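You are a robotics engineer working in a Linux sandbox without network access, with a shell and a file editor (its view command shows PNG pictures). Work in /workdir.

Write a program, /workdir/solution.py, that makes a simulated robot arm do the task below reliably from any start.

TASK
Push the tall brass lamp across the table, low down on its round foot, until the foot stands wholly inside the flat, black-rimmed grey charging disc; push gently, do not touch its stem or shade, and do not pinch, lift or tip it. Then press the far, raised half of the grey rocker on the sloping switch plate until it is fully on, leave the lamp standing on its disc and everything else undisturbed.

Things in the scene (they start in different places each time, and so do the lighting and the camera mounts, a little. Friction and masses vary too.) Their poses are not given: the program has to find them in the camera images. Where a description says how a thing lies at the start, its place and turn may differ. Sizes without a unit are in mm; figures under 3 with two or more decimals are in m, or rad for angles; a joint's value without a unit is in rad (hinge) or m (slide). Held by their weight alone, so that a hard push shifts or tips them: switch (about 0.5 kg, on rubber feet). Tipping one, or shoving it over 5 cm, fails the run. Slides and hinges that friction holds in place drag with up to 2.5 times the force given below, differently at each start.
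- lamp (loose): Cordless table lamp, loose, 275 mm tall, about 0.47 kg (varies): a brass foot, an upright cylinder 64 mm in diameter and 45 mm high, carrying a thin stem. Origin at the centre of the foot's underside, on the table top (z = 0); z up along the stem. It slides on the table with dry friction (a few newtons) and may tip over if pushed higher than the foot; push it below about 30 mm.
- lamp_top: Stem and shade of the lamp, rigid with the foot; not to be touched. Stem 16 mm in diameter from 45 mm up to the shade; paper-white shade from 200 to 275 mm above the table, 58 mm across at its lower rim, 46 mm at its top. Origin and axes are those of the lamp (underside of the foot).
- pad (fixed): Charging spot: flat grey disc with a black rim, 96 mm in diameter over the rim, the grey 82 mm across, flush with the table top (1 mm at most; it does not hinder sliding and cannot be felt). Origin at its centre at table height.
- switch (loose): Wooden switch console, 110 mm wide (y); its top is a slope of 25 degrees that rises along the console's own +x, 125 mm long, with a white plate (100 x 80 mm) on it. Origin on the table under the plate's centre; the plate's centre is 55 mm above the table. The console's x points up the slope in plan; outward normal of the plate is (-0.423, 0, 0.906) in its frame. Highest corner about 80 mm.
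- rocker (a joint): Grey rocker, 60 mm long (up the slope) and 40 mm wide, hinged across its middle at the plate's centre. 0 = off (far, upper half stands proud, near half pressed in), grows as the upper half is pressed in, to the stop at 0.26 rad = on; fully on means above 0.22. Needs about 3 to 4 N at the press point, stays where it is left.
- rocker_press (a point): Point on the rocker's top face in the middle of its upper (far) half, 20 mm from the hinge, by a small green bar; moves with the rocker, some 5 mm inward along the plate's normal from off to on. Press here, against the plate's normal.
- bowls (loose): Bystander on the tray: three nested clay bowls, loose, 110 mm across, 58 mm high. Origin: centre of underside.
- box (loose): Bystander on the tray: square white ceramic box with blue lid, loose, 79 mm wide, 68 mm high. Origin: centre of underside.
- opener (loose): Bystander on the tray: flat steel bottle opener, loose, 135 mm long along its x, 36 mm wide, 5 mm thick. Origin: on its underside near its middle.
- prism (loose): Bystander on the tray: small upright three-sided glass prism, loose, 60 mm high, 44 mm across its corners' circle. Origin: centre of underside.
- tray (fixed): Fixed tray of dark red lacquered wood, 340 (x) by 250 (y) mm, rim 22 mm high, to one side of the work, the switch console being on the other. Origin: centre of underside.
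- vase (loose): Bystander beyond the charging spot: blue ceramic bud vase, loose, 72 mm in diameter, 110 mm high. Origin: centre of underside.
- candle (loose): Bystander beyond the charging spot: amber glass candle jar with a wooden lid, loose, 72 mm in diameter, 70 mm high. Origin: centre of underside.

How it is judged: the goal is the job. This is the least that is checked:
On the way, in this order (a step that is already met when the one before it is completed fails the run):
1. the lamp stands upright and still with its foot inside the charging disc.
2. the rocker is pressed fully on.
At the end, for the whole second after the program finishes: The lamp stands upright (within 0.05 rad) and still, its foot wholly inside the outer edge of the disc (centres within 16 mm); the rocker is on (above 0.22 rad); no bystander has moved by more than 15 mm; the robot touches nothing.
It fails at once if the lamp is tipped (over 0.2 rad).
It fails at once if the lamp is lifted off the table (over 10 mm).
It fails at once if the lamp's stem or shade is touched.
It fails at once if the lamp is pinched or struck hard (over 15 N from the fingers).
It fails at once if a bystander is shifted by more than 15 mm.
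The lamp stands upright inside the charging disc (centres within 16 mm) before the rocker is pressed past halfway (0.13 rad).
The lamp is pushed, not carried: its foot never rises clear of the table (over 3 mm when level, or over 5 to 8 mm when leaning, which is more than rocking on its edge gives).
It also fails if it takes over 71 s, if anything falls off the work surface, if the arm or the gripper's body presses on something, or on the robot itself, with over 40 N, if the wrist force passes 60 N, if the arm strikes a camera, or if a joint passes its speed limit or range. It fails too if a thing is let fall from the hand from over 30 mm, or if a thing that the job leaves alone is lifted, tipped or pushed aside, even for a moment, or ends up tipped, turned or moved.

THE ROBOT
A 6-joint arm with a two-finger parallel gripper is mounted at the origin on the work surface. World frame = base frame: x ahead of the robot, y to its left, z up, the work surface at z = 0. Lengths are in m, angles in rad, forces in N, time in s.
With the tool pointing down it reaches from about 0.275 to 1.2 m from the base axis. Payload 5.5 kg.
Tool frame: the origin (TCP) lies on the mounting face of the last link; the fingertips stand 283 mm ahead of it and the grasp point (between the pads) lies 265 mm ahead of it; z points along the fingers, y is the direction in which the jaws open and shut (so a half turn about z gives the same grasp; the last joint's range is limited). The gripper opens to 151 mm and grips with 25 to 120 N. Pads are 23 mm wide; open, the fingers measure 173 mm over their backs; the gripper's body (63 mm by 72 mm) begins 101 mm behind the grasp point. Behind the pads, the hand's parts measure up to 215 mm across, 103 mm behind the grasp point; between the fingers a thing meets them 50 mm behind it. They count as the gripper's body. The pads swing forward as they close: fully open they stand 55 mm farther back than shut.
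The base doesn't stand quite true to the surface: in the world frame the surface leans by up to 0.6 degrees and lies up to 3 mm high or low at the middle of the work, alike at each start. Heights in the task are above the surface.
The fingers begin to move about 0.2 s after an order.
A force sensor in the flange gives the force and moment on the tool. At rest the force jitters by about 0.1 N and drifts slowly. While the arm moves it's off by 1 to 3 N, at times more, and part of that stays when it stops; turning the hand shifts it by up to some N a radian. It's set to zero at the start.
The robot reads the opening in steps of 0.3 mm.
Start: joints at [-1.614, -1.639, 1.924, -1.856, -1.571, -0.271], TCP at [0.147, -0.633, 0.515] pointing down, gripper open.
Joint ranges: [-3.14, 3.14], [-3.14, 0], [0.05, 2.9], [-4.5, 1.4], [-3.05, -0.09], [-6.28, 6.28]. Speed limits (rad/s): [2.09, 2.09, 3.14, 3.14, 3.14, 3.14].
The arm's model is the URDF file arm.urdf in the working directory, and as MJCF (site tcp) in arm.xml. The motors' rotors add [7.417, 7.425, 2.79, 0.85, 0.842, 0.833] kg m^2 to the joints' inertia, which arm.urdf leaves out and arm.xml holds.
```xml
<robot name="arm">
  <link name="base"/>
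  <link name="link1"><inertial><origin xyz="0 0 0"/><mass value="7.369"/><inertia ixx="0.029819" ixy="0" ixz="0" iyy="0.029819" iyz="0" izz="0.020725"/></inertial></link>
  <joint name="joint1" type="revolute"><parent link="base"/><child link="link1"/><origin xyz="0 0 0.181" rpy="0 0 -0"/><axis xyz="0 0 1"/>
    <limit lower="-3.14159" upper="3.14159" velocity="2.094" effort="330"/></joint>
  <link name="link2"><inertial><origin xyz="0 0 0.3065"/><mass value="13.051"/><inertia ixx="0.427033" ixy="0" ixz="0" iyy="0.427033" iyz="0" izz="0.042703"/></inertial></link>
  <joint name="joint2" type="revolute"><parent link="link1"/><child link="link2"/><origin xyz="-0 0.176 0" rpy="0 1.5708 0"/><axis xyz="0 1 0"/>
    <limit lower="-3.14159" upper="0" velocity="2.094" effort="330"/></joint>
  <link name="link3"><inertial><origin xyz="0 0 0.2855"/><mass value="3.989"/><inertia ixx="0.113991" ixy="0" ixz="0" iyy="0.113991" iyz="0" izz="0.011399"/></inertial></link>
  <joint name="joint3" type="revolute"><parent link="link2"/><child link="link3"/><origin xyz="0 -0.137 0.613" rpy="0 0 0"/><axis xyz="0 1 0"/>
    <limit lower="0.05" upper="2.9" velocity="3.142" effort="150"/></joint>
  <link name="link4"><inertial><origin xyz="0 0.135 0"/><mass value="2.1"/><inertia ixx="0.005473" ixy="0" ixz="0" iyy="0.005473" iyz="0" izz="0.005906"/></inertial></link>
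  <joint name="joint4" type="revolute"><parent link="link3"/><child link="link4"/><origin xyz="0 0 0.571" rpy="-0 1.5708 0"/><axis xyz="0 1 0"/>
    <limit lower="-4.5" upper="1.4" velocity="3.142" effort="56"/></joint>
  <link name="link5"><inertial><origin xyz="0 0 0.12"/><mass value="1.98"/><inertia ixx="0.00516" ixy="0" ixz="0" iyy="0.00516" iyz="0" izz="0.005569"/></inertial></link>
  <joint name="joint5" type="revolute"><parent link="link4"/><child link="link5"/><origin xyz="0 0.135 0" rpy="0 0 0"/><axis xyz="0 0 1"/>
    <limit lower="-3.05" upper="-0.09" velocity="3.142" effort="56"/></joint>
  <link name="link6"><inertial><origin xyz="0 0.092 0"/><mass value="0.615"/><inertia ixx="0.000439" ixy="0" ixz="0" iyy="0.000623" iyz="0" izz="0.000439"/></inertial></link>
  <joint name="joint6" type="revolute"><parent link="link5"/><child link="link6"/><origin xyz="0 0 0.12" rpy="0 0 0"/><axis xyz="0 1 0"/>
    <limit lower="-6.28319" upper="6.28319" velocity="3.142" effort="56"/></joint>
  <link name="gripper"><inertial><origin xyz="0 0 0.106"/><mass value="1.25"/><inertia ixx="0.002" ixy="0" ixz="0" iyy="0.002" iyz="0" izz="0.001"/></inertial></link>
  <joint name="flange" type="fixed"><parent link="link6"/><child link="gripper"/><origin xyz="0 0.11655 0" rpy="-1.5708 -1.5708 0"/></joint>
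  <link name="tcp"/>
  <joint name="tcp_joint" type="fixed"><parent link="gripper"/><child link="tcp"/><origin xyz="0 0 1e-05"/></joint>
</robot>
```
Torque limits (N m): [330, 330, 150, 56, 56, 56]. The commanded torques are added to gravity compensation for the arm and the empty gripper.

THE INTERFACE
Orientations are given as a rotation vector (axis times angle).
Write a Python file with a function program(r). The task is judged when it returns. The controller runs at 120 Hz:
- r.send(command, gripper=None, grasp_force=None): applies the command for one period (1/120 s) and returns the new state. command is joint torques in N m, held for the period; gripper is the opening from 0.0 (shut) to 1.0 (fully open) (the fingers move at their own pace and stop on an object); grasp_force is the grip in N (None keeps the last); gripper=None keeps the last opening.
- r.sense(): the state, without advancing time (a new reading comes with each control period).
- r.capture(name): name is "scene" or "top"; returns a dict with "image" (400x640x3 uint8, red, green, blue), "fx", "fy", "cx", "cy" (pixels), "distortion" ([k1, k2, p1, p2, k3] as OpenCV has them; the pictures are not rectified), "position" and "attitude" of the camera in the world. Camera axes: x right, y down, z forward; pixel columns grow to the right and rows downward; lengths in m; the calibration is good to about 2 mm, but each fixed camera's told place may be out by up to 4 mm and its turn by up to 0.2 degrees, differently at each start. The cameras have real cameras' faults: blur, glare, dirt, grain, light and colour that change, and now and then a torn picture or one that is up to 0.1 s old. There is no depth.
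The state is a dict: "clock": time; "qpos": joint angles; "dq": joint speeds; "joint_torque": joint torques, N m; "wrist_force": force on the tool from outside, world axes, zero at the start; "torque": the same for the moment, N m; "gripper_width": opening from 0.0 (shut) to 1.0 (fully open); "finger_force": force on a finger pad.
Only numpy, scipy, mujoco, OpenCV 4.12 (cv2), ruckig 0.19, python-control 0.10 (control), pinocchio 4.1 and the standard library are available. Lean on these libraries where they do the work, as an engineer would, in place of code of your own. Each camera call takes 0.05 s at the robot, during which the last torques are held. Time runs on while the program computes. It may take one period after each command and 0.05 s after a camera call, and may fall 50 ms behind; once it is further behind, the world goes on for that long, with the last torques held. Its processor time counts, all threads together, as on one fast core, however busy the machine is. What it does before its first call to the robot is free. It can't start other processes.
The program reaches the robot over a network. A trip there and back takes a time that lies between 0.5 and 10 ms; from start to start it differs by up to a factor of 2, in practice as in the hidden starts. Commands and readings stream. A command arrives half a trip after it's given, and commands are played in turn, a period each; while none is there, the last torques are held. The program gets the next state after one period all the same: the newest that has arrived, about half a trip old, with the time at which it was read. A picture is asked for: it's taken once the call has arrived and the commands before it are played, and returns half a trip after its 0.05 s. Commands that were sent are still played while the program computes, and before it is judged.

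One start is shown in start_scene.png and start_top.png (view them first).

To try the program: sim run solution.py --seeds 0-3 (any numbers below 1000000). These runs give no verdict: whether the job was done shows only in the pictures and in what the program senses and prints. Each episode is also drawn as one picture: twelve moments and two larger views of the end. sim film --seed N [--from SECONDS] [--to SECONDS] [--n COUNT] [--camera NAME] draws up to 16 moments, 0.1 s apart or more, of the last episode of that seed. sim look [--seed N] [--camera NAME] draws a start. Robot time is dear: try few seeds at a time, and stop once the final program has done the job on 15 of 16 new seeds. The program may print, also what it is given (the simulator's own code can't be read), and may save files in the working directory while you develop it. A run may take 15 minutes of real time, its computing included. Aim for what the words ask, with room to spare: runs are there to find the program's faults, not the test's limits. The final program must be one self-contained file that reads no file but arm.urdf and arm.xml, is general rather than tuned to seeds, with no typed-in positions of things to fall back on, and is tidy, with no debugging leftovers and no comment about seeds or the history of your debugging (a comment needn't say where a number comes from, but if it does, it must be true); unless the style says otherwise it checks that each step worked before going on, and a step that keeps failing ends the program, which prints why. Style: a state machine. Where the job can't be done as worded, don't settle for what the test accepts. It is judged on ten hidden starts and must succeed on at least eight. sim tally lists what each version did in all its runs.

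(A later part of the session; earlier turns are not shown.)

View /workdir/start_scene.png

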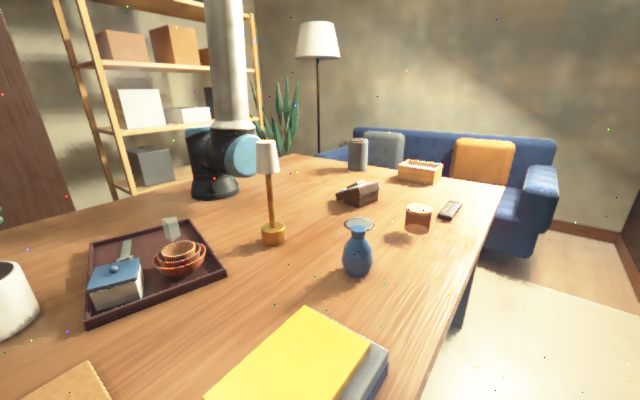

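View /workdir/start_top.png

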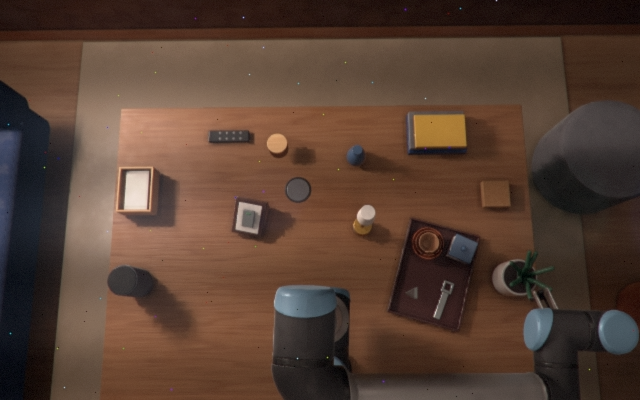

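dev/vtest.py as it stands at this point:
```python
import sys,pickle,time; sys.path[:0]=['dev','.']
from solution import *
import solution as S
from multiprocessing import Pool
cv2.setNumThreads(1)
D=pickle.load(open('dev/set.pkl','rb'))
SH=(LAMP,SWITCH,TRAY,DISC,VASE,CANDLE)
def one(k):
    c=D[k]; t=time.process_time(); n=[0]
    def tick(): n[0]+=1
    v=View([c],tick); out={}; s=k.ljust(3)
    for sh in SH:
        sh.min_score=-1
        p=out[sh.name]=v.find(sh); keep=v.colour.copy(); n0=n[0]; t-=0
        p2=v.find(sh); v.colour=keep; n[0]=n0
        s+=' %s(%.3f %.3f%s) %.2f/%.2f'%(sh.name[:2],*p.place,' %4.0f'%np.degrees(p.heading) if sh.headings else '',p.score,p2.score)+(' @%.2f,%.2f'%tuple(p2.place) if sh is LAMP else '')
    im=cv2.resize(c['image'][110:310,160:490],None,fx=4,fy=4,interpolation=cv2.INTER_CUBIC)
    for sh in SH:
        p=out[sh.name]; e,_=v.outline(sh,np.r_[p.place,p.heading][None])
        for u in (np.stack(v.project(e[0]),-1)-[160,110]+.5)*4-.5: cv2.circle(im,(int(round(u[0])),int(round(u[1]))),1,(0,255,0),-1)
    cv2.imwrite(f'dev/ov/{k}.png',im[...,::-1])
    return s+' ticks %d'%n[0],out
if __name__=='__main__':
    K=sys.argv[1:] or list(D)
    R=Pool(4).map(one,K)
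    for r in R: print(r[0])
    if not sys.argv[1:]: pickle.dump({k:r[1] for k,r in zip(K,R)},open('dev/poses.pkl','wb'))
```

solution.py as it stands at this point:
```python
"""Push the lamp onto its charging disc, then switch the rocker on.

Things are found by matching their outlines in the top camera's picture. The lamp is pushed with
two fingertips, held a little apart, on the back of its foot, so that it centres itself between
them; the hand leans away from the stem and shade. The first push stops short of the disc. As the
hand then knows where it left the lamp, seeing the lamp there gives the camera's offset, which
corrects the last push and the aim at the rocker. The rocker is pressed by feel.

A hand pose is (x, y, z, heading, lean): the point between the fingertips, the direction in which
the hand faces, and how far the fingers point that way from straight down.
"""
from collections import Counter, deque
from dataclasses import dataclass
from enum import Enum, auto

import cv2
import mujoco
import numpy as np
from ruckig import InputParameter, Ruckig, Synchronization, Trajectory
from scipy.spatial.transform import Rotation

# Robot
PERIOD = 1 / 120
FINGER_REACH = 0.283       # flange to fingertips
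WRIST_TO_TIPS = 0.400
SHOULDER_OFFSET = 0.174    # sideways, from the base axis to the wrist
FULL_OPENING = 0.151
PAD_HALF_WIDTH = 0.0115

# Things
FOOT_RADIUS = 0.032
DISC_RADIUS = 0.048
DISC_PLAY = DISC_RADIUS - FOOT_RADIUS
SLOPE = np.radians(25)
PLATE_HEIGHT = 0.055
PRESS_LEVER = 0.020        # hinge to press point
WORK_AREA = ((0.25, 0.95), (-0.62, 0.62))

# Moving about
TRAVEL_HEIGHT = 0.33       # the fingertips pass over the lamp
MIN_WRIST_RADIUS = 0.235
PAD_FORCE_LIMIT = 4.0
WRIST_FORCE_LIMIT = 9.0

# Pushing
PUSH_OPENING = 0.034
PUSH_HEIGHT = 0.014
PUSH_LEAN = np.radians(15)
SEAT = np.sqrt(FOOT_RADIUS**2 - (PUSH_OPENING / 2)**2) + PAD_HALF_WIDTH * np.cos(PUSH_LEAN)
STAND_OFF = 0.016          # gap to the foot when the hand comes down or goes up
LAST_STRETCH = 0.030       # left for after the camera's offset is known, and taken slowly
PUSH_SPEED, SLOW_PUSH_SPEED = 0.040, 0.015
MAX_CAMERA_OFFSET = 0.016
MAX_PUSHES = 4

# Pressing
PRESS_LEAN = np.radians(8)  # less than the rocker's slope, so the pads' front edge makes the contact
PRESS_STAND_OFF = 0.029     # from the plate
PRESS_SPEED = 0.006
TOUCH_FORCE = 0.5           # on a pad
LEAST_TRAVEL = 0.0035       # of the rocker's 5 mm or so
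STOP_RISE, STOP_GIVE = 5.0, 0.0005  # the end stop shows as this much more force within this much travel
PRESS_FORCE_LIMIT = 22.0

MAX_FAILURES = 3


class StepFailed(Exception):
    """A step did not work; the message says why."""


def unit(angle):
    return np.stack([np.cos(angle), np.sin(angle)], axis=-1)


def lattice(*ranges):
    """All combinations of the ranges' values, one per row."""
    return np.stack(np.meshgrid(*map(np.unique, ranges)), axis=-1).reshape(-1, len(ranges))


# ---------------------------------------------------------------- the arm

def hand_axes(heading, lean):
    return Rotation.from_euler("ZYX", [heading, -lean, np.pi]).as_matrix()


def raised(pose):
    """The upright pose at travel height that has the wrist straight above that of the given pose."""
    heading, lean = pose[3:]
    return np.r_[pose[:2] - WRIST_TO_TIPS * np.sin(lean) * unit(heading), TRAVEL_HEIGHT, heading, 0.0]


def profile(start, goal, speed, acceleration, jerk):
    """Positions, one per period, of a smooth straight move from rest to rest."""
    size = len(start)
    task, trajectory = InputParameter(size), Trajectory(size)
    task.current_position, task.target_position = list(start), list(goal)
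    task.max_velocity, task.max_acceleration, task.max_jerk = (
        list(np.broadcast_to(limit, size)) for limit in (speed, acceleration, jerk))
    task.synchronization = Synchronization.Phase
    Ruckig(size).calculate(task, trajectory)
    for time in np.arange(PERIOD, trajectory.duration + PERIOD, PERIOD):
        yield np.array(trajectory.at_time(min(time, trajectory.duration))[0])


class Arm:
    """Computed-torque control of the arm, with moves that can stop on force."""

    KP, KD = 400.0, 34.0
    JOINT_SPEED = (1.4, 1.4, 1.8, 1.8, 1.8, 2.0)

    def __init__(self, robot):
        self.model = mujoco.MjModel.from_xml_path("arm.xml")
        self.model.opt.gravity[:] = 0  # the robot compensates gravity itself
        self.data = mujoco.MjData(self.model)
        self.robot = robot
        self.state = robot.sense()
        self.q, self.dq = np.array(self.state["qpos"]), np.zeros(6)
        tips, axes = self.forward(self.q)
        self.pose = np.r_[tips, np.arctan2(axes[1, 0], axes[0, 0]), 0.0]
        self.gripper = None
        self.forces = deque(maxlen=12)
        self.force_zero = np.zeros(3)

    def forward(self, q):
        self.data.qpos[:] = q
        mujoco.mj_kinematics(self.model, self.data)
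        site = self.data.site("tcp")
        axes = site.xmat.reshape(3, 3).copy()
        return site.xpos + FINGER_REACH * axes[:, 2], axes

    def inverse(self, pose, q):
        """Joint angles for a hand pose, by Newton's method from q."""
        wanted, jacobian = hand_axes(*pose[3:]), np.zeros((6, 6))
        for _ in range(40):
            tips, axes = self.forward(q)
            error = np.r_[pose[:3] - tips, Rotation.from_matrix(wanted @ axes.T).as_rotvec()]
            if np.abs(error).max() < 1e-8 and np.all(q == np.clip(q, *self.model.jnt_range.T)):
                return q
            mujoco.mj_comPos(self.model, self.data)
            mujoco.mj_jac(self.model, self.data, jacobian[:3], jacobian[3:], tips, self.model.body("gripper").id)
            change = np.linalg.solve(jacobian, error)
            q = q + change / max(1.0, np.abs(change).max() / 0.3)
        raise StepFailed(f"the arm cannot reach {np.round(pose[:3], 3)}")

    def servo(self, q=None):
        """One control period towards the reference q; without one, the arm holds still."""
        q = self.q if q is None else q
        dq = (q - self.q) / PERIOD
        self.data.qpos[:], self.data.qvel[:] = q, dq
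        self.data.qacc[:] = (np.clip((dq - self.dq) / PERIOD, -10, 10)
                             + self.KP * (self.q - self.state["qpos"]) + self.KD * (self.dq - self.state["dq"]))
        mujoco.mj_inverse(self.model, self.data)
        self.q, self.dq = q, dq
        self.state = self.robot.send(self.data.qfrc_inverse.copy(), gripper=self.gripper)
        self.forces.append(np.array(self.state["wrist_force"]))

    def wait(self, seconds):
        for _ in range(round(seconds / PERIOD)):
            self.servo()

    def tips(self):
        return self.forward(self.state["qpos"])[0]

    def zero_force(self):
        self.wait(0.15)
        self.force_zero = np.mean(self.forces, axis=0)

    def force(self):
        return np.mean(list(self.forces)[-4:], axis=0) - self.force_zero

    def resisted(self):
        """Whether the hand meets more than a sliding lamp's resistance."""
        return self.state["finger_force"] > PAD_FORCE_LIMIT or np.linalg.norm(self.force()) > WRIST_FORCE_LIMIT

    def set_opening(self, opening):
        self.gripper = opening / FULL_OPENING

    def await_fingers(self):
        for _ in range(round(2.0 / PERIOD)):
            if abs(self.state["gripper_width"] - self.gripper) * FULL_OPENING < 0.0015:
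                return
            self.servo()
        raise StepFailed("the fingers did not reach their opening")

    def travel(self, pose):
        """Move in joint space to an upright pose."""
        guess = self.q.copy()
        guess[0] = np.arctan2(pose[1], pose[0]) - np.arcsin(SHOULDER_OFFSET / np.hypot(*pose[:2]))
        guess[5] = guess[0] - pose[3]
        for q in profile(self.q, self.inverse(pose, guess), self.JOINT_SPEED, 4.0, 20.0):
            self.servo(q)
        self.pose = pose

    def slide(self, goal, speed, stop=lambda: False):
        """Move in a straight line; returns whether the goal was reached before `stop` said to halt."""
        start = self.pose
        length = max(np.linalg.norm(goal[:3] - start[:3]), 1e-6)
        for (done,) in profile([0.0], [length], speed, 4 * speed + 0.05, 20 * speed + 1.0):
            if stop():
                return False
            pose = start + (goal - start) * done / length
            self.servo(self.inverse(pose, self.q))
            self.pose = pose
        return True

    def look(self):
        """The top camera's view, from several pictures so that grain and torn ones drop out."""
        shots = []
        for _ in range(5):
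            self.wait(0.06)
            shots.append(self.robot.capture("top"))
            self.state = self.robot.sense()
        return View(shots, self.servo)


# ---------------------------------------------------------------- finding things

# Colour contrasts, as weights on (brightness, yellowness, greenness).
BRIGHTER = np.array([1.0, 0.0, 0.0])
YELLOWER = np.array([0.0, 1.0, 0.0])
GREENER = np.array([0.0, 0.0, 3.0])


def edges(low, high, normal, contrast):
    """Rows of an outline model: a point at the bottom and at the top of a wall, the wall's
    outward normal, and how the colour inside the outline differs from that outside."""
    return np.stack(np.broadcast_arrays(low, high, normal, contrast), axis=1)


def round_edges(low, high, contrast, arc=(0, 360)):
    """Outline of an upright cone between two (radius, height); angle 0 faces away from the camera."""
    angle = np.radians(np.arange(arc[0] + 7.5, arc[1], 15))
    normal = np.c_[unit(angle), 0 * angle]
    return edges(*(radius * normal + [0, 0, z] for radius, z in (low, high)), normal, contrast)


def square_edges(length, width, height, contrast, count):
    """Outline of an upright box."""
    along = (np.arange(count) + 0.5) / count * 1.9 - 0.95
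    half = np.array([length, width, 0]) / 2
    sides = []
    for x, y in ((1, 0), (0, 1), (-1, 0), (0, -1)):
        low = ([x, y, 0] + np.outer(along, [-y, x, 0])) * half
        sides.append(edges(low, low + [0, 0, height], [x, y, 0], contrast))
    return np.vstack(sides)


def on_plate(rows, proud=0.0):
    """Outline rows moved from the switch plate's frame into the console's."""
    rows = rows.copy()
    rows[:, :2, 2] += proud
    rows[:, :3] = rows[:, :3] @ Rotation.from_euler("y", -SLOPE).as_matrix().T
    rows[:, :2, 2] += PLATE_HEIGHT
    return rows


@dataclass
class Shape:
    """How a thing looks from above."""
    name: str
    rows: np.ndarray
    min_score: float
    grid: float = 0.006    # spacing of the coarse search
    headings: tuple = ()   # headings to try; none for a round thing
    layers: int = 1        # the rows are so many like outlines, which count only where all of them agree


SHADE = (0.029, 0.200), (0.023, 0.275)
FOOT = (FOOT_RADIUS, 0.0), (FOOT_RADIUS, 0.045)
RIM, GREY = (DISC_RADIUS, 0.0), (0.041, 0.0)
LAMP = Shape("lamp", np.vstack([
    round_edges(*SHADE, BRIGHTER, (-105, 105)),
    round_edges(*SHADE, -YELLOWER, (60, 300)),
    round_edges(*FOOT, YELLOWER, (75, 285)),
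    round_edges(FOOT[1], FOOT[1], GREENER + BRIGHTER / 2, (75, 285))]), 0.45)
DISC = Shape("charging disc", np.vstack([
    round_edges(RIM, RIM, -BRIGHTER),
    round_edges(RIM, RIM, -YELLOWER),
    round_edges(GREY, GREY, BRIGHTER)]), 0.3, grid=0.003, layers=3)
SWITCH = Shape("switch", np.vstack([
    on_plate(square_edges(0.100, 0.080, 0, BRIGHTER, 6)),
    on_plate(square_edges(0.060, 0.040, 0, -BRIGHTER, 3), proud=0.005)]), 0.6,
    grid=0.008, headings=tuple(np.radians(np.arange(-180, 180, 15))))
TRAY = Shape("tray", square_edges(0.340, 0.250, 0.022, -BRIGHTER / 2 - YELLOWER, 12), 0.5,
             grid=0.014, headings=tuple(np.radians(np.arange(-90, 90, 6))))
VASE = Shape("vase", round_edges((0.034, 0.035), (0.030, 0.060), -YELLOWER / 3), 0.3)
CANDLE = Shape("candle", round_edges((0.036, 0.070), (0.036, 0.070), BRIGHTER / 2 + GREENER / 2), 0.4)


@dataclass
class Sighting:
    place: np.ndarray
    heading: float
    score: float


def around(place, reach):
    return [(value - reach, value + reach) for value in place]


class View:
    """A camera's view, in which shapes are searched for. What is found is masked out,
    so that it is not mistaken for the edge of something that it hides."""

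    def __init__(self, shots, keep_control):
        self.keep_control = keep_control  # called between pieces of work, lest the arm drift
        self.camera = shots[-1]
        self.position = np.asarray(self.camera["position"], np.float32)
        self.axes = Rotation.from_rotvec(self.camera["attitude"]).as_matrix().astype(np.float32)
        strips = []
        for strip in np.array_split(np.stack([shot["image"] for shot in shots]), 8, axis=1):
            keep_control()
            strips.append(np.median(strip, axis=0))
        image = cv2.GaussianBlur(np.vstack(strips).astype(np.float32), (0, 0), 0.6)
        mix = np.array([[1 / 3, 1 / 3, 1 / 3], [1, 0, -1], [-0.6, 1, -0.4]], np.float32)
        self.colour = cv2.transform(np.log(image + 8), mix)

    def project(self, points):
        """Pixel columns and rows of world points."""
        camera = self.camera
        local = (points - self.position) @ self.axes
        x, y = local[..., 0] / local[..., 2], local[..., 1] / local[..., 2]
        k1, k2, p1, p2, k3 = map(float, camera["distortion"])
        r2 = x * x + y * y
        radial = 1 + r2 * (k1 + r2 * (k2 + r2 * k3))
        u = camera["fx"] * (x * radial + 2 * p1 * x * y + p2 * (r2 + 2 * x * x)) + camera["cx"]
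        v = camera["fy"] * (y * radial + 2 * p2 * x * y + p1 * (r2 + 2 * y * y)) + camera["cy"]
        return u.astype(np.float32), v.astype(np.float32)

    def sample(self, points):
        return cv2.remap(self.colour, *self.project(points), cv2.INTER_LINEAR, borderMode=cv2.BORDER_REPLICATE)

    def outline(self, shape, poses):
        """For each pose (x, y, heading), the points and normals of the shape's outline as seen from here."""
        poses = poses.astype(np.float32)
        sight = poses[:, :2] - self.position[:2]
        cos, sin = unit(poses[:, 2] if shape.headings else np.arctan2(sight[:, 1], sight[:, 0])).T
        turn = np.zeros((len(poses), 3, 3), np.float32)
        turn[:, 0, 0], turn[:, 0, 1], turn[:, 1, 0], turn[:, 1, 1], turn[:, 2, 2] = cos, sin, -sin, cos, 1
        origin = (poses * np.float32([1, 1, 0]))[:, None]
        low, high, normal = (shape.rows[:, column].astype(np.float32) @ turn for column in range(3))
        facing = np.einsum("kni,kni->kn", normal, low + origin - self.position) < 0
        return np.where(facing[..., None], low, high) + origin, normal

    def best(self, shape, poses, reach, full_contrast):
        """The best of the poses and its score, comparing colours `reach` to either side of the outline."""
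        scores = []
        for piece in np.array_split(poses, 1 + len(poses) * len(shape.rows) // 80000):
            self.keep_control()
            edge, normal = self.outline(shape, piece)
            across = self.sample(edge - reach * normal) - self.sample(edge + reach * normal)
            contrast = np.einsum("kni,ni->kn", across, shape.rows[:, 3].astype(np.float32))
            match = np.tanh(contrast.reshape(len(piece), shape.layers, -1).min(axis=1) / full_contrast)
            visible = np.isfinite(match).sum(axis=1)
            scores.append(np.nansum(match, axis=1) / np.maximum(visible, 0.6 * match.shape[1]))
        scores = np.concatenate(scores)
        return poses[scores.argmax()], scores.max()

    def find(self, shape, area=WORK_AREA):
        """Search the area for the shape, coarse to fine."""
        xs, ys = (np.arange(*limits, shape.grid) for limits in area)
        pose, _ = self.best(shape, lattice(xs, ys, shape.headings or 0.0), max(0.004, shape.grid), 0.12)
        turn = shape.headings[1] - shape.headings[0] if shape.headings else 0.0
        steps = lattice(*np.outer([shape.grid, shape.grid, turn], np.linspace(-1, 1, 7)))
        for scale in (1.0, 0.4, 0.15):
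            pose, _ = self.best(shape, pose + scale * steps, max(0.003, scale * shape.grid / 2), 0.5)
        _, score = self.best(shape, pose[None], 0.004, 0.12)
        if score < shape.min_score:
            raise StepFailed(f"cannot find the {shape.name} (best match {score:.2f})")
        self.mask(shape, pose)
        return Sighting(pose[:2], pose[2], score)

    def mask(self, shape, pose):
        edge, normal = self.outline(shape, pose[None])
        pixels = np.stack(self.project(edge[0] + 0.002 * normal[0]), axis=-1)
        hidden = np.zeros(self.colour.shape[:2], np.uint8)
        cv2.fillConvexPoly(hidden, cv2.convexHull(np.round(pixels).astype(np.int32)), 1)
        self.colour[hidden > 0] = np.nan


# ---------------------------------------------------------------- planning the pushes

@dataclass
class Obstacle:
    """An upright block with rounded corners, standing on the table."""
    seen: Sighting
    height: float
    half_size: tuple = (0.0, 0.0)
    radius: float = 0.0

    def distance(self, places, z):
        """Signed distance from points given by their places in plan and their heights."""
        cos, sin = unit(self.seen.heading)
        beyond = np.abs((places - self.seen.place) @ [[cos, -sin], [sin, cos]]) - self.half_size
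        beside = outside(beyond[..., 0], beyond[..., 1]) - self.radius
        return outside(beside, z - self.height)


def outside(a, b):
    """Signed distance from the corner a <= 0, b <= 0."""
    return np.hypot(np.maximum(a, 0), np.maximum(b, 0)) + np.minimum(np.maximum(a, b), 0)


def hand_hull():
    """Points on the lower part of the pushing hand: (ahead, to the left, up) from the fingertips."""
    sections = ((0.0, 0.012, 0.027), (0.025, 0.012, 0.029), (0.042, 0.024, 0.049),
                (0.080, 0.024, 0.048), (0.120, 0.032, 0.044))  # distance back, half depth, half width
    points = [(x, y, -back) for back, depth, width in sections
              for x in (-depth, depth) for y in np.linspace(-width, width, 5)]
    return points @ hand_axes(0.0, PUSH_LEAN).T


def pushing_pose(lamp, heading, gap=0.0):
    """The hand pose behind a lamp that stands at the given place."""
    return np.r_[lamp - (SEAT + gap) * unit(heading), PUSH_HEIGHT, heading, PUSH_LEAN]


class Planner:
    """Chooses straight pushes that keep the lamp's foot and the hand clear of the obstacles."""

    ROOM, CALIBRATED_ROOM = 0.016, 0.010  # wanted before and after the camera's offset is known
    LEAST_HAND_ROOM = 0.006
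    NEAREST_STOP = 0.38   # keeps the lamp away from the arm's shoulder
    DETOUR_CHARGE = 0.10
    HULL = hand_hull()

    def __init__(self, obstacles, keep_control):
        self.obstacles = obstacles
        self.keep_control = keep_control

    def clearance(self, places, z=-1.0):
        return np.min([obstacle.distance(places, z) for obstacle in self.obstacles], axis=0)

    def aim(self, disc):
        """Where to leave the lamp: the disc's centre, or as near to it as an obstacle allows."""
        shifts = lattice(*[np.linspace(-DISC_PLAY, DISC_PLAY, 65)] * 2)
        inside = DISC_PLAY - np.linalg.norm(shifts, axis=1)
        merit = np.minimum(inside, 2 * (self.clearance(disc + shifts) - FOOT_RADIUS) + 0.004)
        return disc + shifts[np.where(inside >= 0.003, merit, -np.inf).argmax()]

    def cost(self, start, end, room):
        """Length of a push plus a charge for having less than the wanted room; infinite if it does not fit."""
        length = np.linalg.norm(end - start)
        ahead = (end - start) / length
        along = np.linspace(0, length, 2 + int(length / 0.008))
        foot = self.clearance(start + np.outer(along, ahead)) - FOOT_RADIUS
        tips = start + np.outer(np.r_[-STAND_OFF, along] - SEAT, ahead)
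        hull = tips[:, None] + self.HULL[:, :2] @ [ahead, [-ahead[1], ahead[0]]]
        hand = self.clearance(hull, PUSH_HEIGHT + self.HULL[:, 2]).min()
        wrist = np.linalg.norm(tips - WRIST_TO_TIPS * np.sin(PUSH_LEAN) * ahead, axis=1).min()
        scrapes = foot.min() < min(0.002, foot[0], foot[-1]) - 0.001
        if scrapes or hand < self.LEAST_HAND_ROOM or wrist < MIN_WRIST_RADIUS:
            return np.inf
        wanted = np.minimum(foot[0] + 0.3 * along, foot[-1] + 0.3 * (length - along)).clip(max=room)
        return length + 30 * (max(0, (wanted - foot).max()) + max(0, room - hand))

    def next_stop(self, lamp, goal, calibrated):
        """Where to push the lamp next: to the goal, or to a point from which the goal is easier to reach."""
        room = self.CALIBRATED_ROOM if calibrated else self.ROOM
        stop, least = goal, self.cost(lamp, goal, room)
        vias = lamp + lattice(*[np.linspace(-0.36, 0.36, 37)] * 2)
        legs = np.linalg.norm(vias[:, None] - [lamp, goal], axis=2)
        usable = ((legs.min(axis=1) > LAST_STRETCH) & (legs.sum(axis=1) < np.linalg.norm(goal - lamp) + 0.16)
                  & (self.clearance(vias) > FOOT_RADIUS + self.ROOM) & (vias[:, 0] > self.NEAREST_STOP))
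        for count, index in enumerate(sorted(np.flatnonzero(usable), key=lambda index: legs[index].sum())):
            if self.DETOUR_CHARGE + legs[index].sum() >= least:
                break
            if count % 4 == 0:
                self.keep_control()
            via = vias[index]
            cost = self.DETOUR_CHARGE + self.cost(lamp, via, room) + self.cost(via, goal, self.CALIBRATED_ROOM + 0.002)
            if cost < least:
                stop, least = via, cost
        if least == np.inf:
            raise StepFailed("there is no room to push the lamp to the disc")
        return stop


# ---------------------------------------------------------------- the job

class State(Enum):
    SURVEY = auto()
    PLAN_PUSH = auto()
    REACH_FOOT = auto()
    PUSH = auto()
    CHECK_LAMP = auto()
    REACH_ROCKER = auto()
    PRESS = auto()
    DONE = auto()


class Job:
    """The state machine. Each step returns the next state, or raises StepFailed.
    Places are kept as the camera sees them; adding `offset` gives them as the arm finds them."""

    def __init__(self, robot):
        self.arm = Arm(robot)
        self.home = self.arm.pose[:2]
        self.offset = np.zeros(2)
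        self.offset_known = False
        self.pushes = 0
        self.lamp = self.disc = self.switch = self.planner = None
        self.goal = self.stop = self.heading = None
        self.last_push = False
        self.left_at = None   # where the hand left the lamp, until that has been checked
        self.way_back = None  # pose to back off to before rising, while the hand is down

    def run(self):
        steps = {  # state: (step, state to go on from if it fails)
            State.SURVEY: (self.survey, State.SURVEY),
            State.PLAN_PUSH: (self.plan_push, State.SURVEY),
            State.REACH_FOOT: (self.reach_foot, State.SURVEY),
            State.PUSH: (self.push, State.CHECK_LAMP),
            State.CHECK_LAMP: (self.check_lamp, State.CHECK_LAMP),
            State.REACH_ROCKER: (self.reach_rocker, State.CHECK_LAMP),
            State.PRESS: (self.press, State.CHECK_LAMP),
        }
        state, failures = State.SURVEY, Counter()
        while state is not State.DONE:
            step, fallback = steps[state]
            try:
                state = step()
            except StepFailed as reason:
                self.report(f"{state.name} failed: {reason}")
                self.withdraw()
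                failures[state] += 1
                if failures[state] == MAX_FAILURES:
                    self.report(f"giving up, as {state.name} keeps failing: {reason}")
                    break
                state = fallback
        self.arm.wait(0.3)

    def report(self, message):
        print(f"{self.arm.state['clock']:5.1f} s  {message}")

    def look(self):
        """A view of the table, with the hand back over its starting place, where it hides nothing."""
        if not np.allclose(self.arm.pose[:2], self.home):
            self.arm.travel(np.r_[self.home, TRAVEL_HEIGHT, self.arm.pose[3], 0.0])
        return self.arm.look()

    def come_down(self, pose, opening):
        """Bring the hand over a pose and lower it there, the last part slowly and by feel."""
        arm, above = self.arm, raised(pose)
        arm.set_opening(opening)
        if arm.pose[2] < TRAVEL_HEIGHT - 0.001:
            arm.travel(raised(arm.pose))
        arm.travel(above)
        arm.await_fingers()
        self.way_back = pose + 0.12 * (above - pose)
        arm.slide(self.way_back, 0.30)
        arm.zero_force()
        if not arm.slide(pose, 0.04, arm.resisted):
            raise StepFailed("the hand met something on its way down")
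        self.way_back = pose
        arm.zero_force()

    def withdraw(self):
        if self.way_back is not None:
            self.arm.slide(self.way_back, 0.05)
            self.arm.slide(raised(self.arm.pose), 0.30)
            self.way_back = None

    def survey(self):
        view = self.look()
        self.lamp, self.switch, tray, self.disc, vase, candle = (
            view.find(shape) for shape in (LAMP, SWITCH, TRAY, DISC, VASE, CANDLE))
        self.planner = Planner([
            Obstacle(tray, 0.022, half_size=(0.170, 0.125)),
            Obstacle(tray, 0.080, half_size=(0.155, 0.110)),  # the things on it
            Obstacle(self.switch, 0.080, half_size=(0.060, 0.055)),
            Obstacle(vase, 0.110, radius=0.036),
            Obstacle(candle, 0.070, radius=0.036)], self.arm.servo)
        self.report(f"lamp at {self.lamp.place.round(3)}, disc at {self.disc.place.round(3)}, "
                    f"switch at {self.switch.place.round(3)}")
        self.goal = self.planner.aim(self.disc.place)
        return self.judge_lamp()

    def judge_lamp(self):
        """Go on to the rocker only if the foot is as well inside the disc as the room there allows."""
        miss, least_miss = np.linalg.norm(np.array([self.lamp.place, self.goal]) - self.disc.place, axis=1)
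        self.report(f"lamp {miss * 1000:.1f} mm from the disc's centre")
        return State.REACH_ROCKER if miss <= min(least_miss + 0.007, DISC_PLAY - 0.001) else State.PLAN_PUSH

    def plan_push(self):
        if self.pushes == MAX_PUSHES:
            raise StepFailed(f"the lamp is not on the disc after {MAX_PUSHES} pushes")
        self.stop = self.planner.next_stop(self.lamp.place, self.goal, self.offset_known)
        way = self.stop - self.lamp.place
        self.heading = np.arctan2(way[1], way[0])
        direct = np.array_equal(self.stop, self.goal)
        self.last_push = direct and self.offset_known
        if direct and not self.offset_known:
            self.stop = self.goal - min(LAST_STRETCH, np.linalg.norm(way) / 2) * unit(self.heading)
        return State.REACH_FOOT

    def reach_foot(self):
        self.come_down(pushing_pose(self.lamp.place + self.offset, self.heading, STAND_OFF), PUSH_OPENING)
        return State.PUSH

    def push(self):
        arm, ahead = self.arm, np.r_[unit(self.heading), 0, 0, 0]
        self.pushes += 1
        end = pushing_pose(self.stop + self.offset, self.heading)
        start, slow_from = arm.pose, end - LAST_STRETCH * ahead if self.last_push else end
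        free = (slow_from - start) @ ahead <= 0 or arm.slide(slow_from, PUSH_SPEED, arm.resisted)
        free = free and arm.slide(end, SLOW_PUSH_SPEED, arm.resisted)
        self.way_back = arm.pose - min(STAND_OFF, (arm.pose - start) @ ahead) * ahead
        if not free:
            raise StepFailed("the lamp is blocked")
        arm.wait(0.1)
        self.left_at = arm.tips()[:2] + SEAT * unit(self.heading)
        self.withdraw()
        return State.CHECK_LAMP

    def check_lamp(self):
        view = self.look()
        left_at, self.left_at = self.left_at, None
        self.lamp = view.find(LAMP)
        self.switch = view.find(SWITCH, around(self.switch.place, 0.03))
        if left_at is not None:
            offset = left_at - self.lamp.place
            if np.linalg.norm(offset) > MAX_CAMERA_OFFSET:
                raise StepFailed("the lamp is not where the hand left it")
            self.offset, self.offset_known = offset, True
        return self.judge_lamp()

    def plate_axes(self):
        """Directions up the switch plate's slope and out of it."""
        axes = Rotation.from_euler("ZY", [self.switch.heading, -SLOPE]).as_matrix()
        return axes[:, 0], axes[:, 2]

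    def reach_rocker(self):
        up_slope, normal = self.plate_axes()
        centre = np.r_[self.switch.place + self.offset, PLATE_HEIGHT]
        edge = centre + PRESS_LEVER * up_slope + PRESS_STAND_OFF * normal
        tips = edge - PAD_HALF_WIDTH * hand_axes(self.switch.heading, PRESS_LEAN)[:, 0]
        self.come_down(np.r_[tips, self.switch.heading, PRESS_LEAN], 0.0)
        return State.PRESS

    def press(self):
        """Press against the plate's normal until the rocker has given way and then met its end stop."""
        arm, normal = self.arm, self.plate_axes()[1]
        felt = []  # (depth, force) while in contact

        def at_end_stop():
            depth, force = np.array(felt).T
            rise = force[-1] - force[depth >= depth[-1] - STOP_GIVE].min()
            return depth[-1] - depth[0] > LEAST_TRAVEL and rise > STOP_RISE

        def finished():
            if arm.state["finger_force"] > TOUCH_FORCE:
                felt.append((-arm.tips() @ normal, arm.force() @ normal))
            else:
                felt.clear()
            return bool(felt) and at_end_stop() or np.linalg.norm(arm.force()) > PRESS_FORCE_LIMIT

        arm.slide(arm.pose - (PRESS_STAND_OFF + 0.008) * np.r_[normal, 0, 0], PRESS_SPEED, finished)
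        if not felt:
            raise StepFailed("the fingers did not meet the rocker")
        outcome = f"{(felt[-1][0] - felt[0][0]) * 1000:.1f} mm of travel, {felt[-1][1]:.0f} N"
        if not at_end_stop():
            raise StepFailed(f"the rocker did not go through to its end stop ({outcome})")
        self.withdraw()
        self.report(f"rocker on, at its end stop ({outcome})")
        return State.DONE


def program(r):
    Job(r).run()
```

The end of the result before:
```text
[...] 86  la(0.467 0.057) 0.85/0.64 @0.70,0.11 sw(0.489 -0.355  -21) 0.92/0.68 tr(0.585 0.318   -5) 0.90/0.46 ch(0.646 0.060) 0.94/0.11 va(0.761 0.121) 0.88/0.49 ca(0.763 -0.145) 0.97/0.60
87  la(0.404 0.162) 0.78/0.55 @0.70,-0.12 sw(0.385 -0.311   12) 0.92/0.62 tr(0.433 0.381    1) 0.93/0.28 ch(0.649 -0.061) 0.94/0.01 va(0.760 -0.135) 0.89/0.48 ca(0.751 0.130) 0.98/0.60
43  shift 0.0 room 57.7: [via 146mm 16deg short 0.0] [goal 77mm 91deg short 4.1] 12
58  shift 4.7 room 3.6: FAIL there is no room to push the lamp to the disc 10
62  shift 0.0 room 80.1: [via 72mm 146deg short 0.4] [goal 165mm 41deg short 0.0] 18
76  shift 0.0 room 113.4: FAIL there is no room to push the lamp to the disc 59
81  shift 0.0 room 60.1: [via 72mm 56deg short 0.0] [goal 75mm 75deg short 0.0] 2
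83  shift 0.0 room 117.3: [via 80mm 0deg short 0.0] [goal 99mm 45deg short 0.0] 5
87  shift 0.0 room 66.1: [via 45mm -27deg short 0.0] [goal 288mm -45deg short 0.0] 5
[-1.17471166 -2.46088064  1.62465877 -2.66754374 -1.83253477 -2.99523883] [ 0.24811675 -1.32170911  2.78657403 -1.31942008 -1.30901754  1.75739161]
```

```bash
cd /workdir; python - <<'E'
import cv2,numpy as np
ims=[]
for s in (58,76,50,62,43,67,51,72,81):
    i=cv2.resize(cv2.imread(f'/workdir/dev/ov/{s}.png')[60:700,220:1100],None,fx=.75,fy=.75,interpolation=cv2.INTER_AREA)
    cv2.putText(i,str(s),(3,14),0,.5,(255,255,255)); ims.append(i)
cv2.imwrite('/workdir/dev/a.png',np.vstack([np.hstack(ims[i*3:i*3+3]) for i in range(3)]))
E
```

View /workdir/dev/a.png

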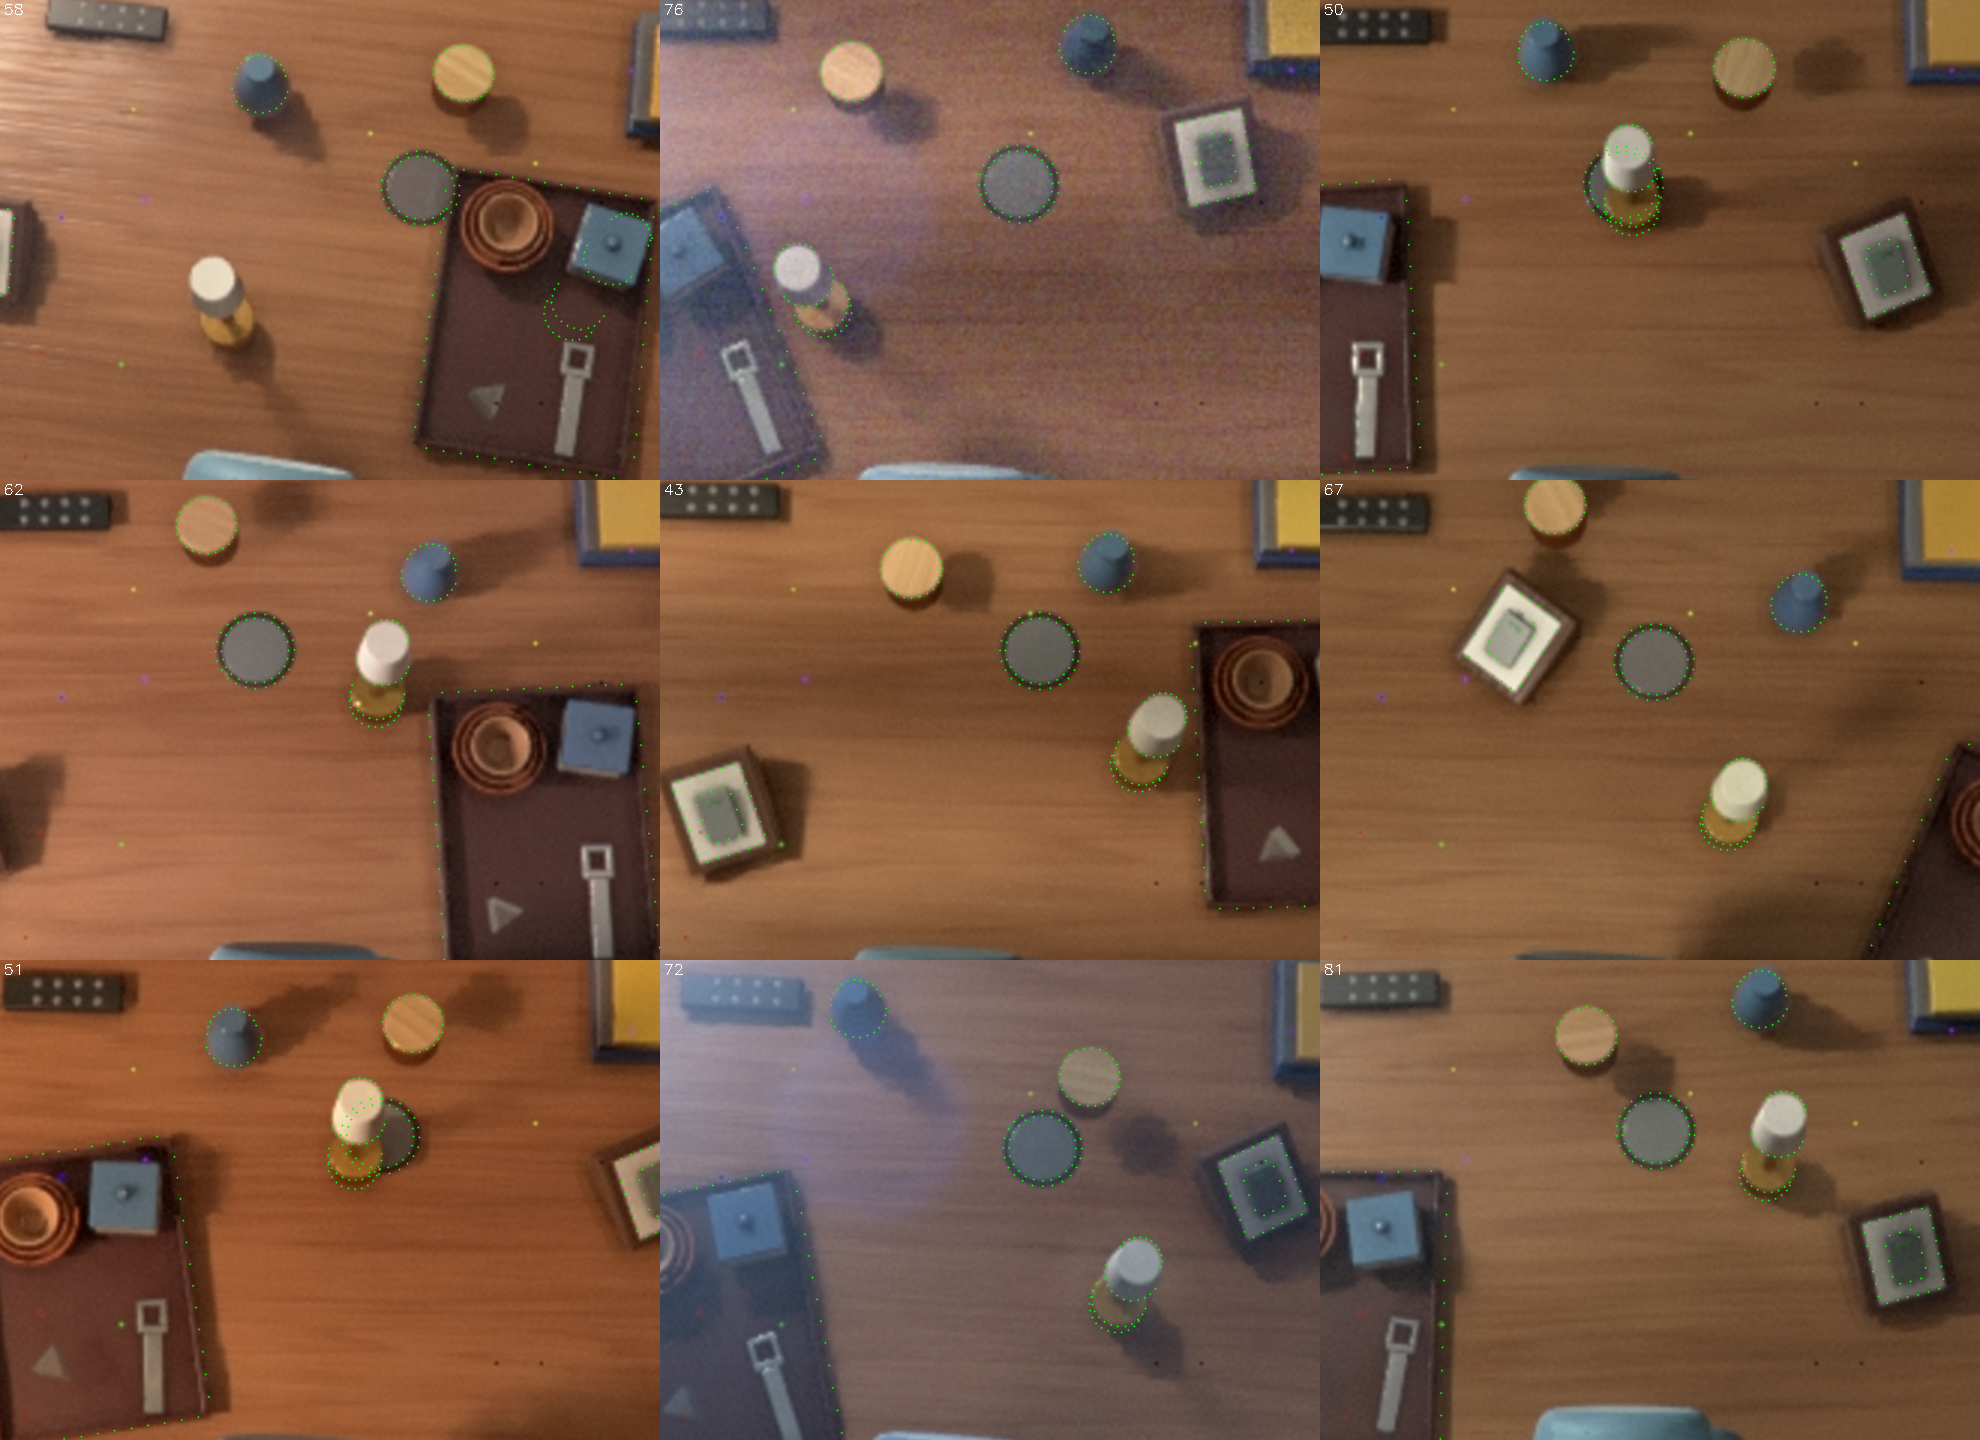

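```bash
cd /workdir; cat > dev/v3.py <<'E'
import sys,pickle,glob; sys.path[:0]=['dev','.']
from solution import *
from multiprocessing import Pool
cv2.setNumThreads(1)
D=pickle.load(open('dev/set.pkl','rb')); P=pickle.load(open('dev/poses.pkl','rb'))
print(D['58']['position'],D['58']['attitude'],D['57']['position'],D['57']['attitude'])
del D['58']
I={k:[c] for k,c in D.items()}; T={k:P[k]['lamp'].place for k in D}
for f in glob.glob('runs/*')+glob.glob('old/*'):
    d=pickle.load(open(f,'rb')); I[f[-9:]]=[c for c in d['caps'] if c['fx']>400][-5:]; T[f[-9:]]=d['ev'][-1][3]['place']
sh1=round_edges(*SHADE, BRIGHTER, (-105, 105)); sh2=round_edges(*SHADE, -YELLOWER, (60, 300)); f1=round_edges(*FOOT, YELLOWER, (75, 285)); f2=round_edges(FOOT[1], FOOT[1], GREENER + BRIGHTER / 2, (75, 285))
sh3=round_edges(*SHADE, -YELLOWER, (75, 285)); sh4=round_edges(*SHADE, -YELLOWER/3, (-105, 105)); sh5=round_edges(*SHADE, -YELLOWER/2, (75, 285))
V={'base':Shape('l',np.vstack([sh1,sh2,f1,f2]),-1),
   'white':Shape('l',np.vstack([sh1,sh2,f1,f2,sh4]),-1),
   'lay':Shape('l',np.vstack([sh1,sh3,f2,f1]),-1,layers=2),
   'lay2':Shape('l',np.vstack([sh1,sh3,sh3,f2]),-1,layers=2),
   'lay3':Shape('l',np.vstack([sh1,sh3,f2,f2]),-1,layers=2),
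   'lay4':Shape('l',np.vstack([sh1,sh3,f2,sh3,f1,sh5]),-1,layers=2)}
def one(k):
    o=[]
    for s in V.values():
        v=View(I[k],lambda:None); a=v.find(s); b=v.find(s); o.append([a.score,b.score,*((a.place-T[k])*1e3)])
    return o
R=np.array(Pool(4).map(one,list(I)))
for i,n in enumerate(V):
    r=R[:,i]; print(n,'true',np.sort(r[:,0])[:3].round(2),'false',np.sort(r[:,1])[-3:].round(2),'margin',np.sort(r[:,0]-r[:,1])[:3].round(2),'shift',np.median(r[:,2:],0).round(1),np.percentile(np.hypot(r[:,2],r[:,3]),[50,90,96]).round(1))
E
OMP_NUM_THREADS=1 python dev/v3.py
```

```text
[-0.03400953  0.11145352  1.70552002] [-2.14148996  1.97730642 -0.40558069] [0.15988846 0.01106784 1.79544454] [-2.0970219   2.11570995 -0.22216738]
base true [0.64 0.69 0.75] false [0.68 0.69 0.75] margin [0.18 0.2  0.21] shift [0. 0.] [0. 0. 0.]
white true [0.55 0.62 0.68] false [0.63 0.64 0.69] margin [0.11 0.16 0.16] shift [0. 0.] [0.1 0.5 0.7]
lay true [0.47 0.5  0.53] false [0.39 0.39 0.39] margin [0.17 0.23 0.24] shift [ 0.7 -1. ] [1.3 2.4 2.8]
lay2 true [0.47 0.62 0.68] false [0.62 0.63 0.79] margin [0.11 0.16 0.2 ] shift [0.  0.1] [0.7 1.5 2. ]
lay3 true [0.67 0.68 0.77] false [0.51 0.51 0.57] margin [0.27 0.29 0.39] shift [ 0.4 -0.5] [0.9 1.6 1.8]
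lay4 true [0.3  0.46 0.57] false [0.56 0.57 0.69] margin [0.07 0.17 0.24] shift [-0.1  0.2] [0.7 1.4 2. ]
```

```bash
cd /workdir; python - <<'E'
s=open('solution.py').read()
def rep(a,b):
    global s
    assert s.count(a)==1,a
    s=s.replace(a,b)
rep('''FOOT = (FOOT_RADIUS, 0.0), (FOOT_RADIUS, 0.045)
''','''FOOT_TOP = (FOOT_RADIUS, 0.045)
''')
rep('''    round_edges(*SHADE, -YELLOWER, (60, 300)),
    round_edges(*FOOT, YELLOWER, (75, 285)),
    round_edges(FOOT[1], FOOT[1], GREENER + BRIGHTER / 2, (75, 285))]), 0.45)''','''    round_edges(*SHADE, -YELLOWER, (75, 285)),
    *[round_edges(FOOT_TOP, FOOT_TOP, GREENER + BRIGHTER / 2, (75, 285))] * 2]), 0.5, layers=2)''')
rep("BRIGHTER)]), 0.3, grid=0.003","BRIGHTER)]), 0.24, grid=0.003")
rep("    layers: int = 1        # the rows are so many like outlines, which count only where all of them agree\n","    layers: int = 1        # the rows form this many equal runs; a row counts as the weakest of its fellows\n")
rep("    DETOUR_CHARGE = 0.10\n","    DETOUR_CHARGE = 0.10\n    LONGEST_DETOUR = 0.28\n")
rep("np.linalg.norm(goal - lamp) + 0.16)","np.linalg.norm(goal - lamp) + self.LONGEST_DETOUR)")
a=s.index("        usable = ("); b=s.index("            if cost < least:")
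s=s[:a]+'''        lengths, free = legs.sum(axis=1), self.clearance(vias) - FOOT_RADIUS
        usable = ((legs.min(axis=1) > LAST_STRETCH) & (lengths < np.linalg.norm(goal - lamp) + self.LONGEST_DETOUR)
                  & (free > self.ROOM) & (vias[:, 0] > self.NEAREST_STOP))
        for count, index in enumerate(sorted(np.flatnonzero(usable), key=lengths.__getitem__)):
            if self.DETOUR_CHARGE + lengths[index] >= least:
                break
            if count % 4 == 0:
                self.keep_control()
            via = vias[index]
            # With no good second push, the lamp is at least brought into the open for a new plan.
            replan = legs[index, 1] + 1.2 - 5 * min(free[index], 0.10)
            onward = min(self.cost(via, goal, self.CALIBRATED_ROOM + 0.002), replan)
            cost = self.DETOUR_CHARGE + self.cost(lamp, via, room) + onward
'''+s[b:]
rep('''        if left_at is not None:
''','''        with suppress(StepFailed):  # the lamp may hide less of the disc than it did, or more
            disc = view.find(DISC, around(self.disc.place, 0.012))
            self.disc = max(self.disc, disc, key=lambda sighting: sighting.score)
        if left_at is not None:
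''')
rep("from dataclasses import","from contextlib import suppress\nfrom dataclasses import")
rep('''        self.goal = self.planner.aim(self.disc.place)
        return self.judge_lamp()''','''        return self.judge_lamp()''')
rep('''allows."""
        miss, least''','''allows."""
        self.goal = self.planner.aim(self.disc.place)
        miss, least''')
open('solution.py','w').write(s)
E
OMP_NUM_THREADS=1 python dev/vtest.py > dev/v.txt; python dev/ptest.py | awk '$NF>0 || /FAIL/ || /short [1-9]/ || !/shift 0.0/'
cat > dev/p2.py <<'E'
import sys,pickle; sys.path[:0]=['dev','.']
from solution import *
from multiprocessing import Pool
P=pickle.load(open('dev/poses.pkl','rb')); del P['58']; K=list(P)
def one(i):
    rng=np.random.default_rng(i); p=P[K[i%len(K)]]
    pl=Planner([Obstacle(p['tray'], 0.022, half_size=(0.170, 0.125)),Obstacle(p['tray'], 0.080, half_size=(0.155, 0.110)),Obstacle(p['switch'], 0.080, half_size=(0.060, 0.055)),Obstacle(p['vase'], 0.110, radius=0.036),Obstacle(p['candle'], 0.070, radius=0.036)],lambda:None)
    disc=p['charging disc'].place
    while True:
        lamp=rng.uniform([.395,-.19],[.63,.19])
        if pl.clearance(lamp)>.032+.018 and np.linalg.norm(lamp-disc)>.03: break
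    goal=pl.aim(disc); known=False; T=4+10; s='%s %s'%(K[i%len(K)],lamp.round(3)); worst=0
    try:
        for n in range(1,7):
            stop=pl.next_stop(lamp,goal,known); w=stop-lamp; L=np.linalg.norm(w); h=np.arctan2(w[1],w[0]); sh=(pl.cost(lamp,stop,.016 if not known else .01)-L)/30*1e3; worst=max(worst,sh)
            if stop is goal and not known: stop=goal-min(LAST_STRETCH,L/2)*unit(h)
            L=np.linalg.norm(stop-lamp); T+=10.5+L/.04+(1.3 if stop is goal else 0); s+=' [%.0f %.0fdeg sh%.0f]'%(L*1e3,np.degrees(h),sh)
            known=True; lamp=stop+rng.normal(0,.003 if n==1 else .001,2)
            if stop is goal: break
    except StepFailed as e: return 9,0,0,s+' FAIL'
    return n,T,worst,s
R=Pool(4).map(one,range(870))
print(Counter(r[0] for r in R),np.percentile([r[1] for r in R],[50,90,99,100]))
for r in R:
    if r[0]>3 or r[1]>62 or r[2]>8: print(r)
E
OMP_NUM_THREADS=1 python dev/p2.py
```

```text
g0  shift 0.0 room 84.6: [via 45mm 27deg short 0.0] [goal 136mm 46deg short 0.0] 2
4   shift 0.0 room 85.9: [via 153mm 17deg short 3.0] [goal 30mm 17deg short 0.0] 0
12  shift 0.0 room 133.6: [via 40mm -90deg short 0.0] [goal 156mm -63deg short 0.0] 3
20  shift 0.0 room 11.4: [via 197mm -24deg short 0.0] [goal 32mm -78deg short 0.7] 6
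22  shift 7.0 room 2.6: [via 60mm 0deg short 0.0] [goal 58mm 22deg short 2.5] 1
28  shift 0.0 room 110.2: [via 140mm 0deg short 4.8] [goal 191mm -74deg short 0.0] 69
30  shift 13.0 room -3.8: [via 254mm 33deg short 0.0] [goal 30mm 33deg short 0.0] 0
38  shift 3.8 room 4.1: [via 263mm 9deg short 0.0] [goal 60mm -97deg short 0.0] 13
43  shift 0.0 room 57.7: [via 146mm 16deg short 0.0] [goal 78mm 91deg short 4.6] 14
58  shift 4.0 room 4.4: [via 268mm -47deg short 0.0] [goal 30mm -47deg short 0.0] 0
62  shift 0.0 room 80.1: [via 72mm 146deg short 0.8] [goal 165mm 41deg short 0.0] 21
76  shift 0.0 room 113.4: [via 190mm 18deg short 0.0] [goal 291mm -95deg short 3.5] 71
81  shift 0.0 room 60.1: [via 72mm 56deg short 0.0] [goal 75mm 75deg short 0.0] 2
83  shift 0.0 room 117.3: [via 80mm 0deg short 0.0] [goal 100mm 45deg short 0.0] 5
87  shift 0.0 room 66.1: [via 45mm -27deg short 0.0] [goal 287mm -45deg short 0.0] 5
[-1.17374911 -2.4583242   1.54205176 -2.66774321 -1.83231016 -2.99591781] [ 0.3228528  -1.243127    2.78562364 -1.32102793 -1.30907218  1.99422527]
Counter({2: 866, 9: 3, 5: 1}) [40.96467207 43.36730613 45.63357577 83.18036214]
(5, np.float64(83.18036214435404), np.float64(4.32881685620827), '12 [0.454 0.17 ] [40 0deg sh4] [40 0deg sh0] [40 0deg sh0] [184 -167deg sh0] [311 -36deg sh0]')
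(2, np.float64(43.359458729512795), np.float64(9.359262059368088), '81 [ 0.568 -0.183] [100 127deg sh9] [182 36deg sh0]')
(2, np.float64(43.61487774880139), np.float64(8.485378560286394), 'g2 [ 0.474 -0.145] [181 6deg sh8] [111 106deg sh0]')
(2, np.float64(46.25122474663213), np.float64(8.538266171473696), '51 [0.4   0.101] [240 0deg sh9] [158 -80deg sh0]')
(9, 0, 0, '67 [0.629 0.053] FAIL')
(2, np.float64(44.09821033746915), np.float64(9.711464139312419), '28 [0.471 0.155] [120 0deg sh10] [192 -76deg sh0]')
(2, np.float64(45.43293071251495), np.float64(9.976027789907794), '57 [0.454 0.168] [141 -8deg sh10] [224 -76deg sh0]')
(9, 0, 0, '8 [0.556 0.122] [122 -9deg sh1] FAIL')
(9, 0, 0, '61 [ 0.623 -0.129] [40 -90deg sh0] FAIL')
```

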